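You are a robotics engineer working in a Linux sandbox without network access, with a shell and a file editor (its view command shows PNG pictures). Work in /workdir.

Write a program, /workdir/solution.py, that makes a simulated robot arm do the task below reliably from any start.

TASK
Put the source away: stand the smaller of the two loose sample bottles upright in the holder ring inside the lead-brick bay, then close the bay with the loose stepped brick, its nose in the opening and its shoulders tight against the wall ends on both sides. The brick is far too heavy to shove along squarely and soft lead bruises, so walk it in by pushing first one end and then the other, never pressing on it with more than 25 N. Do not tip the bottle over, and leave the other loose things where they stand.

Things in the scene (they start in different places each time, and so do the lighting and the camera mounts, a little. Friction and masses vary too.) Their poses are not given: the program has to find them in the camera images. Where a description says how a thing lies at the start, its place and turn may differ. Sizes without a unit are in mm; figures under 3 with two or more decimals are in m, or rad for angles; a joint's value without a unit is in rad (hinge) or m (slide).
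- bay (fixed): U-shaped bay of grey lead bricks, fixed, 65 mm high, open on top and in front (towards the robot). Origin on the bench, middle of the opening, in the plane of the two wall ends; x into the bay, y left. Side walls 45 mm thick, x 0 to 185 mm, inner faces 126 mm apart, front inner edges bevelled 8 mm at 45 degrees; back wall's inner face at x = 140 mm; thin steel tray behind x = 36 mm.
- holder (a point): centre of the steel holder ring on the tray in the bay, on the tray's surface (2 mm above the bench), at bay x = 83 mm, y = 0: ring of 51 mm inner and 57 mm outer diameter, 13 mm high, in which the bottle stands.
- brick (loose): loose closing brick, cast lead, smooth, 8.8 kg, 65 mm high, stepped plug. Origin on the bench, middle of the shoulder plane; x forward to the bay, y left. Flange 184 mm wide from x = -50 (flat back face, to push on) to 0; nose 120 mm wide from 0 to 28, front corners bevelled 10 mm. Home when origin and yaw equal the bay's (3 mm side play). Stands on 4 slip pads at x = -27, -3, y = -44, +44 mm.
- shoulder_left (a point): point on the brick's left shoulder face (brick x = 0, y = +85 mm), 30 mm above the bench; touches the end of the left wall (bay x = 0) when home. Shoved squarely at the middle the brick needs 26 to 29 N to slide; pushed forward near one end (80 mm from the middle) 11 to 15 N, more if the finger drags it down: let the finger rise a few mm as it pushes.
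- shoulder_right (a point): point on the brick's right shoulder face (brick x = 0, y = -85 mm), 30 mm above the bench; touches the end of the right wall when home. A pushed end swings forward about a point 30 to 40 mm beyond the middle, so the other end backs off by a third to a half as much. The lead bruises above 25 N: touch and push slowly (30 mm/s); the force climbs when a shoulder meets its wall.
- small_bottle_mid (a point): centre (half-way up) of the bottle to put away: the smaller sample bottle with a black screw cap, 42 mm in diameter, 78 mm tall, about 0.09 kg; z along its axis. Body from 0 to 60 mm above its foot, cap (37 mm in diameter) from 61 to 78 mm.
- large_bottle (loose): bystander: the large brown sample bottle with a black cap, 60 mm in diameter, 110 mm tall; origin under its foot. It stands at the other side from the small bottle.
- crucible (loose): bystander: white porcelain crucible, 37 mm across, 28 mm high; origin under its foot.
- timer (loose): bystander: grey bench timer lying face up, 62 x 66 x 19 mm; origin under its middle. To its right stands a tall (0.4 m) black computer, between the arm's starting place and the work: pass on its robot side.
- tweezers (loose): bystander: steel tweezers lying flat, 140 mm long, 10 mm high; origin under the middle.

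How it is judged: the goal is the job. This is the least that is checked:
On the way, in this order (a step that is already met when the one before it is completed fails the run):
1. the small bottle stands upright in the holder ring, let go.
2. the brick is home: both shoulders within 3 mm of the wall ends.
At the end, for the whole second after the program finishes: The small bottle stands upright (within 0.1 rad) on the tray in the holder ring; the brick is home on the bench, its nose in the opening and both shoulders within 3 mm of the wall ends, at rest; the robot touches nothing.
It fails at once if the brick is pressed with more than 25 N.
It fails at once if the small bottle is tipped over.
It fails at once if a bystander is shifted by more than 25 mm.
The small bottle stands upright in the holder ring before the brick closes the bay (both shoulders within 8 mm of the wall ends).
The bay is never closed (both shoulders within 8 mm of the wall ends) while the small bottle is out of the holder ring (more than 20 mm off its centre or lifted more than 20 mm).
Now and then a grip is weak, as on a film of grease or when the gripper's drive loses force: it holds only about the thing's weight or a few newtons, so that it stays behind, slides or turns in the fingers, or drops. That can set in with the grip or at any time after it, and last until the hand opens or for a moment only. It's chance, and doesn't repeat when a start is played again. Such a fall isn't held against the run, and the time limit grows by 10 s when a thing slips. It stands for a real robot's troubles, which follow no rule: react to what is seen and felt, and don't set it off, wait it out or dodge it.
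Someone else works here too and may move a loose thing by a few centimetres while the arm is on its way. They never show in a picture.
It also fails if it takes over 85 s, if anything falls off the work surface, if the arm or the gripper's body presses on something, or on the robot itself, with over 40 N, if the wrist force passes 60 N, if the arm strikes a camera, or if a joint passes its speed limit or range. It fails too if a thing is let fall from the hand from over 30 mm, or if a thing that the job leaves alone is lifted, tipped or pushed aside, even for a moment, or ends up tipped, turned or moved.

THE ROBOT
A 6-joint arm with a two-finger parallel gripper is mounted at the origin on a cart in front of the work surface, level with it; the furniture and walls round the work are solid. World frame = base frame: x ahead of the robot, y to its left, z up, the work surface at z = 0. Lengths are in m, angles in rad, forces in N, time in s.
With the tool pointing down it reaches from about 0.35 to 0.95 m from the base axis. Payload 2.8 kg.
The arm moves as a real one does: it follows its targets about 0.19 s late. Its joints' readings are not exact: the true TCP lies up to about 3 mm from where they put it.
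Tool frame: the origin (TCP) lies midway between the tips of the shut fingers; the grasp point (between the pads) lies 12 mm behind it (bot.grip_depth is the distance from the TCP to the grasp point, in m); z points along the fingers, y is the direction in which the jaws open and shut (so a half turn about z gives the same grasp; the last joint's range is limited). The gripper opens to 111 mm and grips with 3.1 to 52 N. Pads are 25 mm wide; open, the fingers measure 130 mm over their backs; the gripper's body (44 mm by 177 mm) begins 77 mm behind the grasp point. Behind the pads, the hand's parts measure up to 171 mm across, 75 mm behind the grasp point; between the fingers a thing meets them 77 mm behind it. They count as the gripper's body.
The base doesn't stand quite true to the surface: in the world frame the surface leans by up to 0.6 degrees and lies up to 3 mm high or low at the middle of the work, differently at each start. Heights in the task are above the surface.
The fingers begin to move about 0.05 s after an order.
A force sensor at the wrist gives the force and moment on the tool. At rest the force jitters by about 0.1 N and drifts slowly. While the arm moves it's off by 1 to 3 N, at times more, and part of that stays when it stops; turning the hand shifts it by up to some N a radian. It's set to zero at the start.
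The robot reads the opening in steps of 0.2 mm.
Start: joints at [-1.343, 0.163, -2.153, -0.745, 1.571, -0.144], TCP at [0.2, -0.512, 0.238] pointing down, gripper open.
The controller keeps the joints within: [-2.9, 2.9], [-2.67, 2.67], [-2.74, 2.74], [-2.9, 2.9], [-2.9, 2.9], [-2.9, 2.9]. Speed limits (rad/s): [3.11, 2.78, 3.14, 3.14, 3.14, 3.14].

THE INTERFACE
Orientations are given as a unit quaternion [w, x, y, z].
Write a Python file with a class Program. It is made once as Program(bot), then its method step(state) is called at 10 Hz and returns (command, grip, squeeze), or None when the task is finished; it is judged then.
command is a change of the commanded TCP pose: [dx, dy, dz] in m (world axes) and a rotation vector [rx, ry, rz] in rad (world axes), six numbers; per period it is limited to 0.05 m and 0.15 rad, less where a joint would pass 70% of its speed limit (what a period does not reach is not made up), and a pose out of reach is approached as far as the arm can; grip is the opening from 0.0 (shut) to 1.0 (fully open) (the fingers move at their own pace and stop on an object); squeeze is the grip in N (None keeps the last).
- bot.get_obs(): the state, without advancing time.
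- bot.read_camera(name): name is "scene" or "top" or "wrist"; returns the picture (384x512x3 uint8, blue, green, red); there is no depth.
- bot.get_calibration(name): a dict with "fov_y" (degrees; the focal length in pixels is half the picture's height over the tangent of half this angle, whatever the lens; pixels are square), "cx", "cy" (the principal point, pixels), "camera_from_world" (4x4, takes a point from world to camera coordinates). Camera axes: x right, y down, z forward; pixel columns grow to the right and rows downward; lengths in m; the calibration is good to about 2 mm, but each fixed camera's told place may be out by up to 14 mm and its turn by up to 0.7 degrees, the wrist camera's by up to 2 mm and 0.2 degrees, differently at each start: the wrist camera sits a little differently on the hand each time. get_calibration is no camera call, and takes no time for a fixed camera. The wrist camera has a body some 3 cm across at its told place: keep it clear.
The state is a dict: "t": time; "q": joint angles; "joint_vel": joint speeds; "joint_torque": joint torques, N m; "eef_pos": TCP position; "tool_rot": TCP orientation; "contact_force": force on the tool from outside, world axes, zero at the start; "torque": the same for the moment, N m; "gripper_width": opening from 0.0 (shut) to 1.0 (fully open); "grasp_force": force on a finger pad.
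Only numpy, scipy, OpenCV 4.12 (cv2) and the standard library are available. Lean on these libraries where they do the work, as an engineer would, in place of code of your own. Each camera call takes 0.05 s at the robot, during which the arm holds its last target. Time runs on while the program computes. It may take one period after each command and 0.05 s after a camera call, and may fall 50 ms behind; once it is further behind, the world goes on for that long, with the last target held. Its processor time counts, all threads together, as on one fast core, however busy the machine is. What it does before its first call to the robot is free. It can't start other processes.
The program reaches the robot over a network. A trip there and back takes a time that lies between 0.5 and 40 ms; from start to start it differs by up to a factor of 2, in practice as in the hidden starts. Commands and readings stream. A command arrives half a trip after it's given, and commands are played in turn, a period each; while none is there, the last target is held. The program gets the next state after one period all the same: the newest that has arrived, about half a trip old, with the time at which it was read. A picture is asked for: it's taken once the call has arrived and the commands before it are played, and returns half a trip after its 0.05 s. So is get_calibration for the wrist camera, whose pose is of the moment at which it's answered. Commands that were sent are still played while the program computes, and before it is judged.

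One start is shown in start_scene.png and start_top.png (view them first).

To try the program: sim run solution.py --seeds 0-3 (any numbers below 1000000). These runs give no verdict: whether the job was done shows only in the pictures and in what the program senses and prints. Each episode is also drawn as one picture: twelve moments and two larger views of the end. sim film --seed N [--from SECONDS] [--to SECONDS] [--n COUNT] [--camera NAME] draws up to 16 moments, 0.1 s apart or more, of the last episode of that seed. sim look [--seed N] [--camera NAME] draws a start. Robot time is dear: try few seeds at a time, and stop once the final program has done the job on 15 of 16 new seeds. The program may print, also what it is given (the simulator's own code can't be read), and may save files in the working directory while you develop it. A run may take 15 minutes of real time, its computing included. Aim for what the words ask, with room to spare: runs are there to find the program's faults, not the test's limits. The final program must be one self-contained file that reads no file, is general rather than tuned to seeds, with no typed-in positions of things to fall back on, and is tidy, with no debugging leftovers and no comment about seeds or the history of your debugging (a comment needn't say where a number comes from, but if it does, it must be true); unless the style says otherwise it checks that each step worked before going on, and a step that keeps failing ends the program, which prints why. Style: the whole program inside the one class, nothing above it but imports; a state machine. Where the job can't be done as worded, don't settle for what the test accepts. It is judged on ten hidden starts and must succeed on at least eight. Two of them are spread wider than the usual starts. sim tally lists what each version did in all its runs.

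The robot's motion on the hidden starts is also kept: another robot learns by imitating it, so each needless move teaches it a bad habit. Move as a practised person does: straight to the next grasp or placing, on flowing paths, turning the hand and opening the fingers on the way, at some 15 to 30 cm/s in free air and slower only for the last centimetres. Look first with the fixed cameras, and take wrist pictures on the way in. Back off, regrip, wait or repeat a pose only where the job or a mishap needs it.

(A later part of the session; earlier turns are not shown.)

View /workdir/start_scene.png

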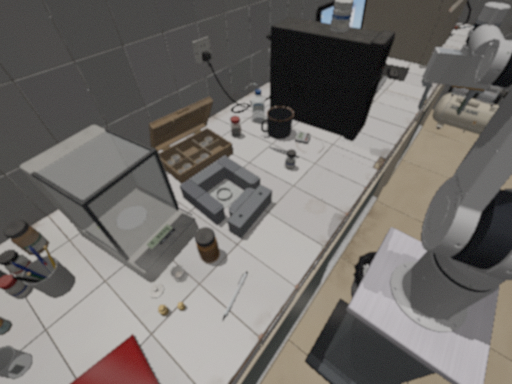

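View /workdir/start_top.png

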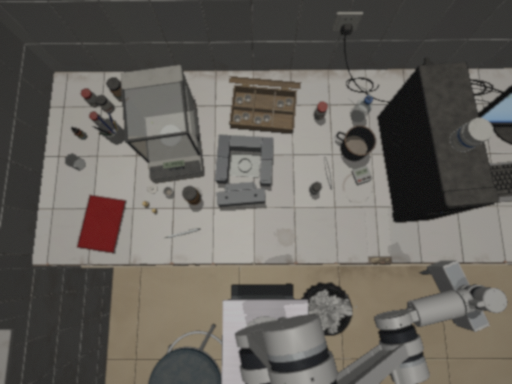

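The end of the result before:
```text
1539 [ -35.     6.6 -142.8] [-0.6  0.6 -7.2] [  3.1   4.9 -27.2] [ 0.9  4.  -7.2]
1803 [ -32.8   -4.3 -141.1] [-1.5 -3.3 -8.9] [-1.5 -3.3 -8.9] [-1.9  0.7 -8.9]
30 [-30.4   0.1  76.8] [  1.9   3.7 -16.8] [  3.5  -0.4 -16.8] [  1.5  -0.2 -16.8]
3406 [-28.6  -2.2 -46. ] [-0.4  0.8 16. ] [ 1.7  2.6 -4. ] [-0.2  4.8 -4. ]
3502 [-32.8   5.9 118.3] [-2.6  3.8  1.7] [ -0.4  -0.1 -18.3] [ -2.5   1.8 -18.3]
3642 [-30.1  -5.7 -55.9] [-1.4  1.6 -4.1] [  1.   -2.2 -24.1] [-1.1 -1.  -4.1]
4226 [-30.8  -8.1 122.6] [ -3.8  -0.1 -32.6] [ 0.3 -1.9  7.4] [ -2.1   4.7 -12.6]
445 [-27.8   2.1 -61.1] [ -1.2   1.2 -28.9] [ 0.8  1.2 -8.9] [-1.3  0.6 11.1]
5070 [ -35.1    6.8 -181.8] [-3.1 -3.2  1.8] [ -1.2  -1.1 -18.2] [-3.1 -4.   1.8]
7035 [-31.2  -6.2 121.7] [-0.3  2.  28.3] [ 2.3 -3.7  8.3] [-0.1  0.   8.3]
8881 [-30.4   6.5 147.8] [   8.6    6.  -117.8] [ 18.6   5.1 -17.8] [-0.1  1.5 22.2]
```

```bash
cd /workdir; (cat dev.py; cat <<'E'

Dbg = Program
class Program(Dbg):
    n=0
    def step(s,st):
        if s.n==0 and s.state.__name__=='carry' and s.elapsed()>0.35: s.n=1; st=dict(st,grasp_force=3.)
        return super().step(st)
E
) > inj4.py; sim run inj4.py --seeds 18,19; sed -n '490,$p' solution.py; awk 'length>120' solution.py | wc -l
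```

```text
seed 18: ran (40.04 s, 0.27 s of it while the program computed)
  peaks (forces smoothed over 0.04 s; joint_speed as a share of its limit): {'wrist_N': 17.05, 'joint_speed': 0.24}; upsets: ['small_bottle was moved 35 mm at 3.2 s']
  printed:
    tag 3556
    7.1 s: the bottle is slipping
    Brick home after 7 pushes, the last of 2.6 mm.
    (0.08, reach) (6.16, grasp) (6.56, carry) (7.06, check_slip) (7.54, put_back) (8.94, regrip) (9.62, grasp) (10.02, carry) (12.53, set_down) (13.32, release) (13.62, withdraw, [-0.9, -0.3, 2.2]) (15.76, push, [30.3, 25.4], -0.3) (17.94, change_ends, [3.1, 34.8], -0.0, F14.5, , n10.1) (21.12, change_ends, [18.4, 3.0], -2.0, F10.4, , n5.6) (23.9, change_ends, [1.6, 13.5], -0.1, F10.9, , n1.6) (28.18, change_ends, [8.2, -0.4], -1.1, F16.6, B, n2.6) (31.36, change_ends, [0.2, 4.0], -0.3, F16.8, B, n2.1) (35.03, change_ends, [1.3, -0.3], -0.7, F16.7, B, n3.4) (38.32, leave, [0.1, 0.6], -0.4, F16.0, B, n3.5) (38.72, None)
seed 19: ran (44.09 s, 0.26 s of it while the program computed)
  peaks (forces smoothed over 0.04 s; joint_speed as a share of its limit): {'wrist_N': 21.71, 'joint_speed': 0.23}
  printed:
    tag 7384
    5.7 s: the bottle is slipping
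    Brick home after 8 pushes, the last of 1.9 mm.
    (0.07, reach) (4.77, grasp) (5.17, carry) (5.67, check_slip) (6.13, put_back) (7.63, regrip) (8.1, grasp) (8.5, carry) (11.34, set_down) (12.14, release) (12.44, withdraw, [0.8, -1.5, 3.3]) (14.84, push, [35.0, 32.3], 2.5) (17.21, change_ends, [2.2, 46.7], 3.4, F13.5, , n17.6) (20.88, change_ends, [24.8, 3.1], 0.2, F12.9, , n6.4) (23.74, change_ends, [3.4, 15.3], 1.9, F11.9, , n4.3) (28.11, change_ends, [10.5, -0.2], 0.2, F16.7, B, n1.0) (31.48, change_ends, [0.2, 6.2], 1.4, F17.5, B, n3.4) (35.34, change_ends, [1.9, -0.1], 0.3, F17.4, B, n2.3) (38.71, change_ends, [0.2, 1.3], 1.1, F16.3, B, n3.9) (42.38, leave, [-0.7, -0.3], 0.4, F17.4, B, n3.3) (42.77, None)
seed 18 drawn, picture: /workdir/pics/film_47_18.png
seed 19 drawn, picture: /workdir/pics/film_47_19.png
2 run

    def swing(self, pivot_x, angle):
        """The brick's pose after the pushed end has swung forward by an angle."""
        pivot = np.array([pivot_x, -self.side * self.PIVOT[1], 0.0])
        yaw = self.brick[3] - self.side * angle
        return np.r_[self.to_world(self.brick, pivot) - self.turn(yaw) @ pivot, yaw]

    def swing_to_wall(self, pivot_x):
        return optimize.brentq(lambda angle: self.gaps(self.swing(pivot_x, angle))[::self.side][0], -0.4, 1.1)

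    def plan_push(self):
        """The finger's arc for one push: rising, and drawn sideways to steer the nose to the middle."""
        angle = max(self.swing_to_wall(self.PIVOT[0]), 0.002)
        aside = self.aside(self.swing(self.PIVOT[0], angle))
        # The brick walks along its own heading: while it is far off centre, never head it further out.
        to_square = self.side * (self.brick[3] - self.bay[3])
        only_square = -self.side * aside > self.OFF_CENTRE and to_square > 0.06
        aside -= np.clip(aside, -0.0007, 0.0007)
        steer = np.clip(-aside / (max(angle, 0.2) * self.STEERING), -1, 1)
        pivot_x = self.PIVOT[0] + self.side * steer * self.STEERING
        angle = to_square if only_square else self.swing_to_wall(pivot_x)
        self.brick_goal = self.swing(pivot_x, angle)
        self.push_poses = [self.swing(pivot_x, a) for a in np.arange(0, max(angle, 0) + 0.1, 0.01)]
        arc = np.array([self.finger_at(pose) for pose in self.push_poses])
        pushed = np.r_[0, np.cumsum(np.linalg.norm(np.diff(arc[:, :2], axis=0), axis=1))]
        onset = 1 - np.exp(-pushed / 0.007)
        arc[:, 2] += (0.004 * onset + 0.03 * pushed) * (1 - 0.4 * abs(steer))
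        arc[:, :3] += 0.004 * steer * onset[:, None] * [self.turn(pose[3])[:, 1] for pose in self.push_poses]
        self.push_path = np.vstack([self.command, arc])
        self.push_lengths = np.r_[0, np.cumsum(np.linalg.norm(np.diff(self.push_path[:, :2], axis=0), axis=1))]
        clearance = np.array([self.nose_clearance(pose) for pose in self.push_poses])
        self.tight_spots = self.push_lengths[1:-1][(clearance[1:] < 0.001) & (np.diff(clearance) < 0)]
        self.short_stroke = not only_square and self.gaps(self.brick)[::self.side][0] < 0.016
        self.margin = (0.003, 0.0018, 0.0013, 0.0013, 0.0009)[min(self.pushes, 4)]
        self.along = 0.0
        self.commanded_left = deque(maxlen=3)

    # ------------------------------------------------------------------ planning the grasp

    def hand_at_holder(self, height):
        """The hand's pose with the held bottle's foot at a height over the ring's centre."""
        foot = self.to_world(self.bay, self.HOLDER) + [0, 0, height]
        return np.r_[foot - self.turn(self.bay[3]) @ self.held, self.bay[3]]

    def foot_height(self):
        return self.hand()[2] - self.hand_at_holder(0)[2]

    def clearance(self, tree, poses, discs):
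        """Least distance from obstacle points to discs (x, y, radius) carried by the hand."""
        discs = np.array(discs)
        centres = ((poses[:, :1] + 1j * poses[:, 1:2])
                   + np.exp(1j * poses[:, 3:]) * (discs[:, 0] + 1j * discs[:, 1]))
        distances = tree.query(np.dstack([centres.real, centres.imag]), distance_upper_bound=0.15)[0]
        return np.min(distances - discs[:, 2])

    def crowding(self, poses):
        """Cost of bringing the hand's body, wrist or camera near the tall computer or over bulky things."""
        body = [(0, 0, 0.05), (0, 0.068, 0.03), (0, -0.068, 0.03), (0.075, 0, 0.025)]
        return (30 * max(0.0, 0.045 - self.clearance(self.computer, poses, body))
                + 10 * max(0.0, 0.005 - self.clearance(self.bulky, poses, body)))

    def grasp_costs(self, bottle, yaws):
        lead = np.vstack([self.to_world(self.bay, self.bay_model[0]),
                          self.to_world(self.brick, self.brick_model[0])])
        lead = KDTree(lead[:, :2])
        fingers = [(0, side * (self.GRASP_OPENING / 2 + 0.003), 0.015) for side in (1, -1)]
        poses = [np.array([[*bottle[:3], yaw]]) for yaw in yaws]
        return np.array([self.crowding(p) + 30 * max(0.0, 0.02 - self.clearance(lead, p, fingers))
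                         for p in poses])

    def grasp_yaws(self, bottle):
        return np.arctan2(bottle[1], bottle[0]) + np.linspace(-2.6, 2.6, 41)

    def best_grasp_yaw(self, bottle, present):
        yaws = np.r_[present, self.grasp_yaws(bottle)]
        return yaws[np.argmin(self.grasp_costs(bottle, yaws) + 0.3 * np.abs(yaws - present))]

    def plan_reach(self):
        """Choose the grasp's yaw and the shortest sweep that keeps clear of the tall things."""
        yaws = self.grasp_yaws(self.bottle)
        turning = 0.05 * np.abs(yaws - self.command[3]) + 0.1 * np.abs(yaws - self.bay[3])
        self.grasp_yaw = yaws[np.argmin(self.grasp_costs(self.bottle, yaws) + turning)]
        goal = np.r_[self.bottle[:3] + [0, 0, self.GRASP_HEIGHT], self.grasp_yaw]
        above = np.r_[goal[:2], self.bottle[2] + self.HOVER_HEIGHT + 0.025, goal[3]]
        length = np.linalg.norm((above - self.command)[:2])
        options = []
        for bow in np.linspace(-0.3, 0.3, 9) * length:
            for turned in (0.5, 0.75, 1.0):
                via = (self.command + above) / 2
                via[:2] *= 1 + bow / np.linalg.norm(via[:2])
                via[3] = self.command[3] + turned * (goal[3] - self.command[3])
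                route = [(via, self.FAST, 1.0), (above, self.FAST, 0.045), (goal, 0.13, 0)]
                poses = self.round_off(route)[0]
                cramped = max(0.0, 0.42 - np.linalg.norm(poses[:, :2], axis=1).min())
                travel = np.linalg.norm(np.diff(poses * self.METRIC, axis=0), axis=1).sum()
                options.append((travel + self.crowding(poses[::2]) + 3 * cramped, route))
        self.plan(min(options, key=lambda option: option[0])[1])

    # ------------------------------------------------------------------ motion

    def lean(self, pose):
        """The tilt of the fingers towards the base that keeps a near pose within reach."""
        radius = np.sqrt(pose[0] ** 2 + pose[1] ** 2 - self.ARM_OFFSET ** 2)
        rise = pose[2] - self.FOLD_CENTRE[1]
        nearest = self.FOLD_CENTRE[0] + np.sqrt(max(self.FOLD_RADIUS ** 2 - rise ** 2, 0.0)) + 0.008
        return 0.008 * np.logaddexp(0, (nearest - radius) / 0.008) / 0.23

    def round_off(self, route):
        """Poses and speed limits along a route of (pose, speed up to it, corner radius)."""
        corners = np.array([self.command] + [pose for pose, _, _ in route])
        legs = np.diff(corners, axis=0)
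        lengths = np.linalg.norm(legs * self.METRIC, axis=1) + 1e-9
        u = np.linspace(0, 1, 13)[1:, None]
        poses, limits = [corners[:1]], [[route[0][1]]]
        for k, (corner, speed, radius) in enumerate(route):
            start = poses[-1][-1]
            room = np.linalg.norm((corner - start) * self.METRIC)
            cut = min(radius, 0.98 * room, 0.7 * lengths[k + 1]) if radius else 0.0
            entry = corner - legs[k] / lengths[k] * cut
            poses.append(start + u * (entry - start))
            limits.append([speed] * len(u))
            if radius:
                exit_ = corner + legs[k + 1] / lengths[k + 1] * cut
                poses.append((1 - u) ** 2 * entry + 2 * u * (1 - u) * corner + u ** 2 * exit_)
                bend = np.linalg.norm((legs[k + 1] / lengths[k + 1] - legs[k] / lengths[k]) * self.METRIC)
                cornering = np.sqrt(2 * self.ACCELERATION * cut / (bend + 1e-6))
                limits.append([min(max(speed, route[k + 1][1]), max(cornering, 0.02))] * len(u))
        return np.vstack(poses), np.concatenate(limits)

    def plan(self, route, exit_speed=0.0):
        self.path, self.limits = self.round_off(route)
        steps = np.linalg.norm(np.diff(self.path * self.METRIC, axis=0), axis=1)
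        self.lengths = np.r_[0, np.cumsum(steps + 1e-9)]
        self.exit_speed = exit_speed
        self.progress = self.speed = self.waited = 0.0
        self.shift = np.zeros(4)

    def aimed(self, goal, tolerance):
        return np.linalg.norm((goal - self.path[-1] - self.shift) * self.METRIC) < tolerance

    def follow(self, goal=None, floor=None):
        """Advance along the planned path, bending it to end at goal; True once at its end.

        With a floor, the final descent waits above that height."""
        stop, last_speed = self.lengths[-1], self.exit_speed
        arrived = self.progress > stop - 1e-4
        if floor is not None:
            high = self.path[:, 2] + self.shift[2] >= floor
            stop, last_speed = max(self.progress, np.max(self.lengths[high], initial=0.0)), 0.0
        ahead = (self.lengths > self.progress) & (self.lengths <= stop)
        limits = np.r_[self.limits[ahead], last_speed]
        distances = np.r_[self.lengths[ahead], stop] - self.progress
        change = self.ACCELERATION * self.PERIOD
        braking = np.sqrt((limits + change / 2) ** 2 + 2 * self.ACCELERATION * distances) - change / 2
        self.speed = min(self.speed + change, braking.min(), max(limits[0], 0.02), distances[-1] / self.PERIOD)
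        self.progress += self.speed * self.PERIOD
        self.waited = self.waited + self.PERIOD if self.speed < 1e-3 else 0.0
        if goal is not None:
            error = goal - self.path[-1] - self.shift
            size = np.linalg.norm(error * self.METRIC) + 1e-9
            self.shift += error / size * min(size, 0.001 + 0.4 * size, 0.014)
        self.command = np.array([np.interp(self.progress, self.lengths, c) for c in self.path.T]) + self.shift
        return arrived

    # ------------------------------------------------------------------ senses

    @staticmethod
    def tool_frame(obs):
        frame = np.eye(4)
        frame[:3, :3] = Rotation.from_quat(obs["tool_rot"], scalar_first=True).as_matrix()
        frame[:3, 3] = obs["eef_pos"]
        return frame

    @staticmethod
    def pose_of(frame):
        return np.r_[frame[:3, 3], np.arctan2(frame[1, 0], frame[0, 0])]

    def hand(self):
        return self.pose_of(self.tool_frame(self.obs))

    def width(self):
        return self.obs["gripper_width"] * self.FULL_OPENING

    def hand_empty(self):
        return self.width() < 2 * self.CAP_RADIUS - 0.004

    def zero_force(self):
        self.force_zero = np.median(self.recent_forces, axis=0)

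    def force(self):
        return self.obs["contact_force"] - self.force_zero

    def settled(self, tolerance):
        return np.linalg.norm(self.obs["eef_pos"] - self.command[:3]) < tolerance

    def picture_due(self, interval):
        return self.obs["t"] - self.looked_at > interval

    def in_view(self, point, margin):
        """Whether a point is in the part of the wrist picture that the hand leaves free."""
        pose = self.camera_from_tool @ np.linalg.inv(self.tool_frame(self.obs))
        u, v = self.project(self.camera(self.wrist_lens, pose), point)
        return margin < u < 512 - margin and 0.6 * margin < v < 300

    def look(self, name="wrist"):
        before = self.bot.get_obs()
        picture = self.bot.read_camera(name)
        self.obs = after = self.bot.get_obs()
        self.looked_at = after["t"]
        if name != "wrist":
            lens = self.bot.get_calibration(name)
            return self.make_view(picture, lens, lens["camera_from_world"])
        late = np.clip(1 - self.PICTURE_TIME / max(after["t"] - before["t"], 1e-3), 0, 1)
        tool = self.tool_frame(before) * (1 - late) + self.tool_frame(after) * late
        view = self.make_view(picture, self.wrist_lens, self.camera_from_tool @ np.linalg.inv(tool))
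        view["hand"] = self.pose_of(tool)
        view["clear"][330:] = 0
        for side in (1, -1):
            inner = self.width() / 2 - 0.003
            finger = [(x, side * (inner + y), z) for z, front, thick in ((0.002, 0.014, 0.014), (-0.08, 0.018, 0.026))
                      for x in (front, -front) for y in (0, thick)]
            knuckle = [(x, side * y, -0.07) for x in (0.018, -0.018) for y in (inner, 0.09)]
            for part in (finger, knuckle):
                self.hide(view, np.array(part) @ tool[:3, :3].T + tool[:3, 3])
        return view

    # ------------------------------------------------------------------ finding things

    def find_lead(self, view):
        """Find the bay and the brick in the top picture."""
        points, normals = self.bay_model
        ahead = np.array([0.6, 0.0, 0.0, 0.0])
        self.bay, _ = self.search(view, (points[::3], normals[::3]), ahead, 0.24,
                                  np.arange(-0.5, 0.51, 0.05), 0.004, True)
        self.bay, bay_score = self.search(view, self.silhouette(view, self.bay_model, self.bay, 0.0), self.bay,
                                          0.03, np.arange(-0.06, 0.061, 0.02), 0.003, True)
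        before = np.r_[self.to_world(self.bay, [-0.05, 0, 0]), self.bay[3]]
        self.brick, brick_score = self.search(view, self.silhouette(view, self.brick_model, before, 0.0), before,
                                              0.05, np.arange(-0.45, 0.46, 0.03), 0.003, True)
        return min(bay_score, brick_score) > 0.25

    def find_bottles(self, view):
        """Map the bulky things in the top picture and rank the cap-sized dark spots."""
        cell = 0.004
        plane = self.grid([0.25, -0.8, 0.0], (175, 400), cell)
        x, y, _ = np.moveaxis(self.to_local(self.bay, plane), 2, 0)
        lead = (np.abs(x - 0.045) < 0.17) & (np.abs(y) < 0.125)
        brightness = self.sample(view, plane)
        bench = np.percentile(brightness[np.abs(y) < 0.45], 70)
        covered = ndimage.binary_closing((brightness < bench - 0.25) & ~lead, iterations=3)
        bulky = ndimage.binary_opening(covered, np.ones((3, 3)), iterations=12)
        labels, count = ndimage.label(bulky)
        blackness = ndimage.sum_labels(bench - brightness, labels, np.arange(1, max(count, 1) + 1))
        rim = bulky & ~ndimage.binary_erosion(bulky)
        self.computer = KDTree(plane[rim & (labels == 1 + blackness.argmax())][:, :2])
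        self.bulky = KDTree(plane[rim][:, :2])

        plane[..., 2] = self.BOTTLE_HEIGHT
        shade = bench - self.sample(view, plane)
        colour = cv2.blur(self.sample(view, plane, "colour").astype(np.float32), (5, 5))
        tint = np.ptp(colour, axis=2) / (colour.max(axis=2) + 10)
        radius = np.hypot(*np.mgrid[-10:11, -10:11]) * cell
        inside = ndimage.percentile_filter(shade, 25, footprint=radius < 0.014)
        beside = ndimage.percentile_filter(shade, 55, footprint=np.abs(radius - 0.027) < 0.002)
        around = ndimage.percentile_filter(shade, 80, footprint=np.abs(radius - 0.038) < 0.002)
        score = (np.minimum(inside, 0.9) - np.maximum(np.maximum(beside, around), 0)
                 - 2 * np.maximum(tint - 0.15, 0))
        score[lead | (plane[..., 0] < 0.34) | (x > 0.2) | (np.abs(y) > 0.6)] = 0
        score[ndimage.binary_dilation(bulky, iterations=5)] *= 0.6
        score = cv2.GaussianBlur(score, (0, 0), 0.8)
        peaks = (score == ndimage.maximum_filter(score, 15)) & (score > 0.28)
        self.candidates = [np.r_[p[:2], 0.0, 0.0] for p in plane[peaks][np.argsort(-score[peaks])[:3]]]

    def cap_outline(self, view, bottle):
        normals = self.circle(48)
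        rim = normals * self.CAP_RADIUS + [0, 0, self.CAP_TOP]
        return self.silhouette(view, (rim, normals), bottle, self.CAP_BOTTOM)

    def find_cap(self, view, guess, reach):
        """The pose of the upright small bottle near a guess (None if there is none), and its score."""
        bottle, score = self.search(view, self.cap_outline(view, guess), guess, reach, [0], 0.001, True)
        if score < 0.4:
            return None, 0.0
        spread = np.array([0.005, 0.005, 0.002, 1e-4])
        bottle, _, share = self.refine(view, self.cap_outline(view, bottle), bottle, bottle, spread, True)
        return (bottle, score * share) if score * share > 0.45 else (None, 0.0)

    def in_ring(self, bottle):
        offset = bottle[:3] - self.to_world(self.bay, self.HOLDER)
        return np.linalg.norm(offset[:2]) < 0.007 and offset[2] < 0.008

    def track_held_bottle(self, view):
        """Update where the bottle sits in the hand; returns how far it has slid down."""
        view = {**view, "clear": np.ones_like(view["clear"])}
        guesses = [np.r_[self.to_world(view["hand"], self.held - [0, 0, slide]), 0]
                   for slide in np.arange(-0.012, 0.046, 0.003)]
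        guess = max(guesses, key=lambda g: self.search(view, self.cap_outline(view, g), g, 0.002, [0], 0.001, True)[1])
        spread = np.array([0.002, 0.002, 0.004, 1e-4])
        bottle, _, share = self.refine(view, self.cap_outline(view, guess), guess, guess, spread, True)
        if share < 0.5:
            return 0.0
        before, self.held = self.held, self.to_local(view["hand"], bottle[:3])
        return before[2] - self.held[2]

    def hide_bottle(self, view, foot):
        rim = foot + self.circle(12) * (self.BOTTLE_RADIUS + 0.004)
        self.hide(view, np.vstack([rim, rim + [0, 0, self.BOTTLE_HEIGHT]]))

    def distinct(self, view, model, pose, other_model, other_pose):
        """The part of an outline not to be confused with its own foot line or with another part."""
        points, normals = model
        eye = self.to_local(pose, view["eye"])
        side_seen = np.sum((eye - points) * normals, axis=1) * self.LEAD_HEIGHT / eye[2]
        others = KDTree(self.to_world(other_pose, other_model[0])[:, :2])
        apart = others.query(self.to_world(pose, points)[:, :2])[0] > 0.004
        keep = apart & ((side_seen < 0.0008) | (side_seen > 0.0035))
        return points[keep], normals[keep]

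    def track_bay(self, view):
        """Update the bay's pose from a wrist picture that shows enough of it."""
        pose, spread = self.bay, np.array([0.003, 0.003, 0.002, 0.008])
        if not self.bay_seen:
            pose, _ = self.search(view, self.bay_model, pose, 0.045, np.arange(-0.06, 0.061, 0.02), 0.0015, False)
            spread = np.array([0.01, 0.01, 0.004, 0.05])
        model = self.distinct(view, self.bay_model, pose, self.brick_model, self.brick)
        pose, sighted, share = self.refine(view, model, pose, pose, spread, False)
        if share > 0.6 and sighted > (60 if self.bay_seen else 90):
            if not self.bay_seen:
                self.brick = np.r_[self.to_world(pose, self.to_local(self.bay, self.brick[:3])),
                                   self.brick[3] + pose[3] - self.bay[3]]
            self.bay, self.bay_seen = pose, True

    def track_wall(self, view):
        """Correct the bay's position, not its yaw, from a close picture of one wall end."""
        model = self.distinct(view, self.bay_model, self.bay, self.brick_model, self.brick)
        spread = np.array([0.0015, 0.002, 0.0005, 1e-4])
        pose, sighted, share = self.refine(view, model, self.bay, self.bay, spread, False, (0.003, 0.0015))
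        if share > 0.7 and sighted > 15:
            self.bay = pose

    def track_brick(self, view, reach):
        guess = np.r_[self.brick[:2], self.bay[2], self.brick[3]]
        pose, _ = self.search(view, self.brick_top, guess, reach, np.linspace(-4, 4, 9) * reach,
                              0.001 if reach < 0.02 else 0.0015, False)
        points, normals = self.distinct(view, self.brick_top, pose, self.bay_model, self.bay)
        keep = self.to_local(self.bay, self.to_world(pose, points))[:, 0] < 0.02  # well short of the tray's edge
        spread = np.array([0.005, 0.005, 0.001, 0.05])
        pose, sighted, share = self.refine(view, (points[keep], normals[keep]), pose, pose, spread, False)
        if share < 0.6 or sighted < 25:
            return False
        self.brick = pose
        return True

    # ------------------------------------------------------------------ geometry

    @staticmethod
    def turn(yaw):
        c, s = np.cos(yaw), np.sin(yaw)
        return np.array([[c, -s, 0.0], [s, c, 0.0], [0.0, 0.0, 1.0]])

    def to_world(self, pose, points):
        """A pose is (x, y, z, yaw)."""
        return np.asarray(points, float) @ self.turn(pose[3]).T + pose[:3]

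    def to_local(self, pose, points):
        return (np.asarray(points, float) - pose[:3]) @ self.turn(pose[3])

    def outline(self, half):
        """Points and outward normals along the top edges of a mirror-symmetric lead part."""
        points, normals = [], []
        corners = np.array(half) / 1000
        for a, b in zip(corners[:-1], corners[1:]):
            length = np.linalg.norm(b - a)
            along = (b - a) / length
            for s in np.linspace(0.003, length - 0.003, max(2, int(length / 0.004))):
                x, y = a + s * along + 0.0004 * np.array([along[1], -along[0]])  # the edges are rounded
                for side in (1, -1):
                    points.append([x, side * y, self.LEAD_HEIGHT])
                    normals.append([-along[1], side * along[0], 0.0])
        return np.array(points), np.array(normals)

    def with_holes(self, model):
        x, y, radius = self.BRICK_HOLE
        ring = self.circle(20)
        holes = [ring * radius + [x, side * y, self.LEAD_HEIGHT] for side in (1, -1)]
        return np.vstack([model[0], *holes]), np.vstack([model[1], ring, ring])

    @staticmethod
    def circle(count):
        angle = np.linspace(0, 2 * np.pi, count, endpoint=False)
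        return np.c_[np.cos(angle), np.sin(angle), np.zeros(count)]

    def silhouette(self, view, model, pose, bottom):
        """An upright part's outline against its background: sides that face the camera end at bottom."""
        points, normals = model[0].copy(), model[1]
        facing = np.sum((self.to_local(pose, view["eye"]) - points) * normals, axis=1) > 0
        points[facing, 2] = bottom
        return points, normals

    # ------------------------------------------------------------------ pictures

    @staticmethod
    def camera(lens, camera_from_world):
        return {"f": 192 / np.tan(np.radians(lens["fov_y"]) / 2),
                "centre": np.array([lens["cx"], lens["cy"]]),
                "pose": camera_from_world,
                "eye": np.linalg.inv(camera_from_world)[:3, 3]}

    def make_view(self, picture, lens, camera_from_world):
        """A camera with its picture, the picture's log brightness, and a mask of its usable pixels."""
        grey = cv2.cvtColor(picture.astype(np.float32), cv2.COLOR_BGR2GRAY)
        return {**self.camera(lens, camera_from_world),
                "colour": picture,
                "log": np.log(cv2.GaussianBlur(grey, (0, 0), 0.7) + 8),
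                "clear": np.pad(np.ones(np.subtract(grey.shape, 8), np.uint8), 4)}

    @staticmethod
    def project(view, points):
        p = points @ view["pose"][:3, :3].T + view["pose"][:3, 3]
        return view["f"] * p[..., :2] / np.maximum(p[..., 2:], 1e-3) + view["centre"]

    def sample(self, view, points, layer="log"):
        """A picture's values at a 2-D array of world points."""
        uv = self.project(view, points).astype(np.float32)
        if layer == "clear":
            return cv2.remap(view[layer], uv, None, cv2.INTER_NEAREST) > 0
        return cv2.remap(view[layer], uv, None, cv2.INTER_LINEAR, borderMode=cv2.BORDER_REPLICATE)

    def hide(self, view, points):
        """Mark the convex hull of some world points as blocking the view."""
        hull = cv2.convexHull(np.round(self.project(view, points)).astype(np.int32))
        cv2.fillConvexPoly(view["clear"], hull, 0)

    @staticmethod
    def grid(corner, shape, cell):
        i, j = np.indices(shape)
        return np.dstack([i * cell, j * cell, np.zeros(shape)]) + corner

    def search(self, view, model, pose, reach, yaws, cell, dark):
        """Best match of an outline within reach of a pose, as (pose, score).

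        dark: the thing is darker than all round it; otherwise an edge may go either way."""
        points, normals = model
        n = int(reach / cell)
        height = pose[2] + points[:, 2].max()
        half = int(np.linalg.norm(points[:, :2], axis=1).max() / cell) + n + 20
        corner = np.r_[pose[:2] - half * cell, height]
        plane = self.grid(corner, (2 * half + 1,) * 2, cell)
        flat = cv2.GaussianBlur(self.sample(view, plane), (0, 0), 1.0)
        gx, gy = np.gradient(flat)
        size = np.hypot(gx, gy) + 1e-6
        strength = size / (size + 0.02) * self.sample(view, plane, "clear")
        order = 1 if dark else 2
        field = (strength * ((gx + 1j * gy) / size) ** order).astype(np.complex64)
        windows = np.lib.stride_tricks.sliding_window_view(field, (2 * n + 1,) * 2)
        best = (pose, -1.0)
        for yaw in pose[3] + np.asarray(yaws):
            rays = self.to_world(np.r_[pose[:3], yaw], points) - view["eye"]
            on_plane = view["eye"] + rays * (height - view["eye"][2]) / rays[:, 2:]
            i, j = np.clip(np.round((on_plane - corner)[:, :2] / cell).astype(int) - n,
                           0, len(windows) - 1).T
            wanted = ((normals[:, 0] + 1j * normals[:, 1]) * np.exp(1j * yaw)) ** order
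            score = np.tensordot(wanted.conj().astype(np.complex64), windows[i, j], 1).real / len(i)
            at = np.unravel_index(score.argmax(), score.shape)
            if score[at] > best[1]:
                best = (np.r_[pose[:2] + (np.array(at) - n) * cell, pose[2], yaw], score[at])
        return best

    def refine(self, view, model, pose, prior, spread, dark, spans=(0.004, 0.002, 0.0012)):
        """Fit an outline to the nearest edges: (pose, points in sight, share of them on an edge).

        The fit is drawn towards the pose prior, whose standard deviations are spread."""
        points, normals = model
        for span in spans:
            offsets = np.linspace(-span - 0.001, span + 0.001, 2 * round(span / 0.00025) + 9)
            at, out = self.to_world(pose, points), normals @ self.turn(pose[3]).T
            lines = at[:, None] + offsets[:, None] * out[:, None]
            sight = self.sample(view, lines, "clear").all(axis=1)
            along = 0.0007 * np.cross(out, [0, 0, 1])[:, None]
            profile = sum(self.sample(view, lines + k * along) for k in (-1, 0, 1)) / 3
            slope = ndimage.gaussian_filter1d(profile, 1.5, axis=1, order=1) * 4
            slope = slope if dark else np.abs(slope)
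            peak = (slope > np.roll(slope, 1, 1)) & (slope >= np.roll(slope, -1, 1))
            merit = np.where(peak & (np.abs(offsets) <= span), slope, 0)
            pick = (merit * np.exp(-(offsets / span) ** 2)).argmax(axis=1)
            found = sight & (merit[np.arange(len(pick)), pick] > 0.035)
            if found.sum() < 12:
                return prior, sight.sum(), 0.0
            rays = (at + offsets[pick, None] * out)[found] - view["eye"]

            def misses(q):
                p = self.to_world(q, points[found])
                edge = view["eye"] + rays * (p[:, 2:] - view["eye"][2]) / rays[:, 2:]
                return np.sum((edge - p) * out[found], axis=1)

            scale = span / 3
            fit = optimize.least_squares(
                lambda u: np.r_[np.arcsinh(misses(prior + u * spread) / scale) * scale / 0.0015, u],
                (pose - prior) / spread, method="lm", max_nfev=30, xtol=1e-3, ftol=1e-3)
            pose = prior + fit.x * spread
        return pose, sight.sum(), np.sum(np.abs(misses(pose)) < 0.001) / sight.sum()
0
```

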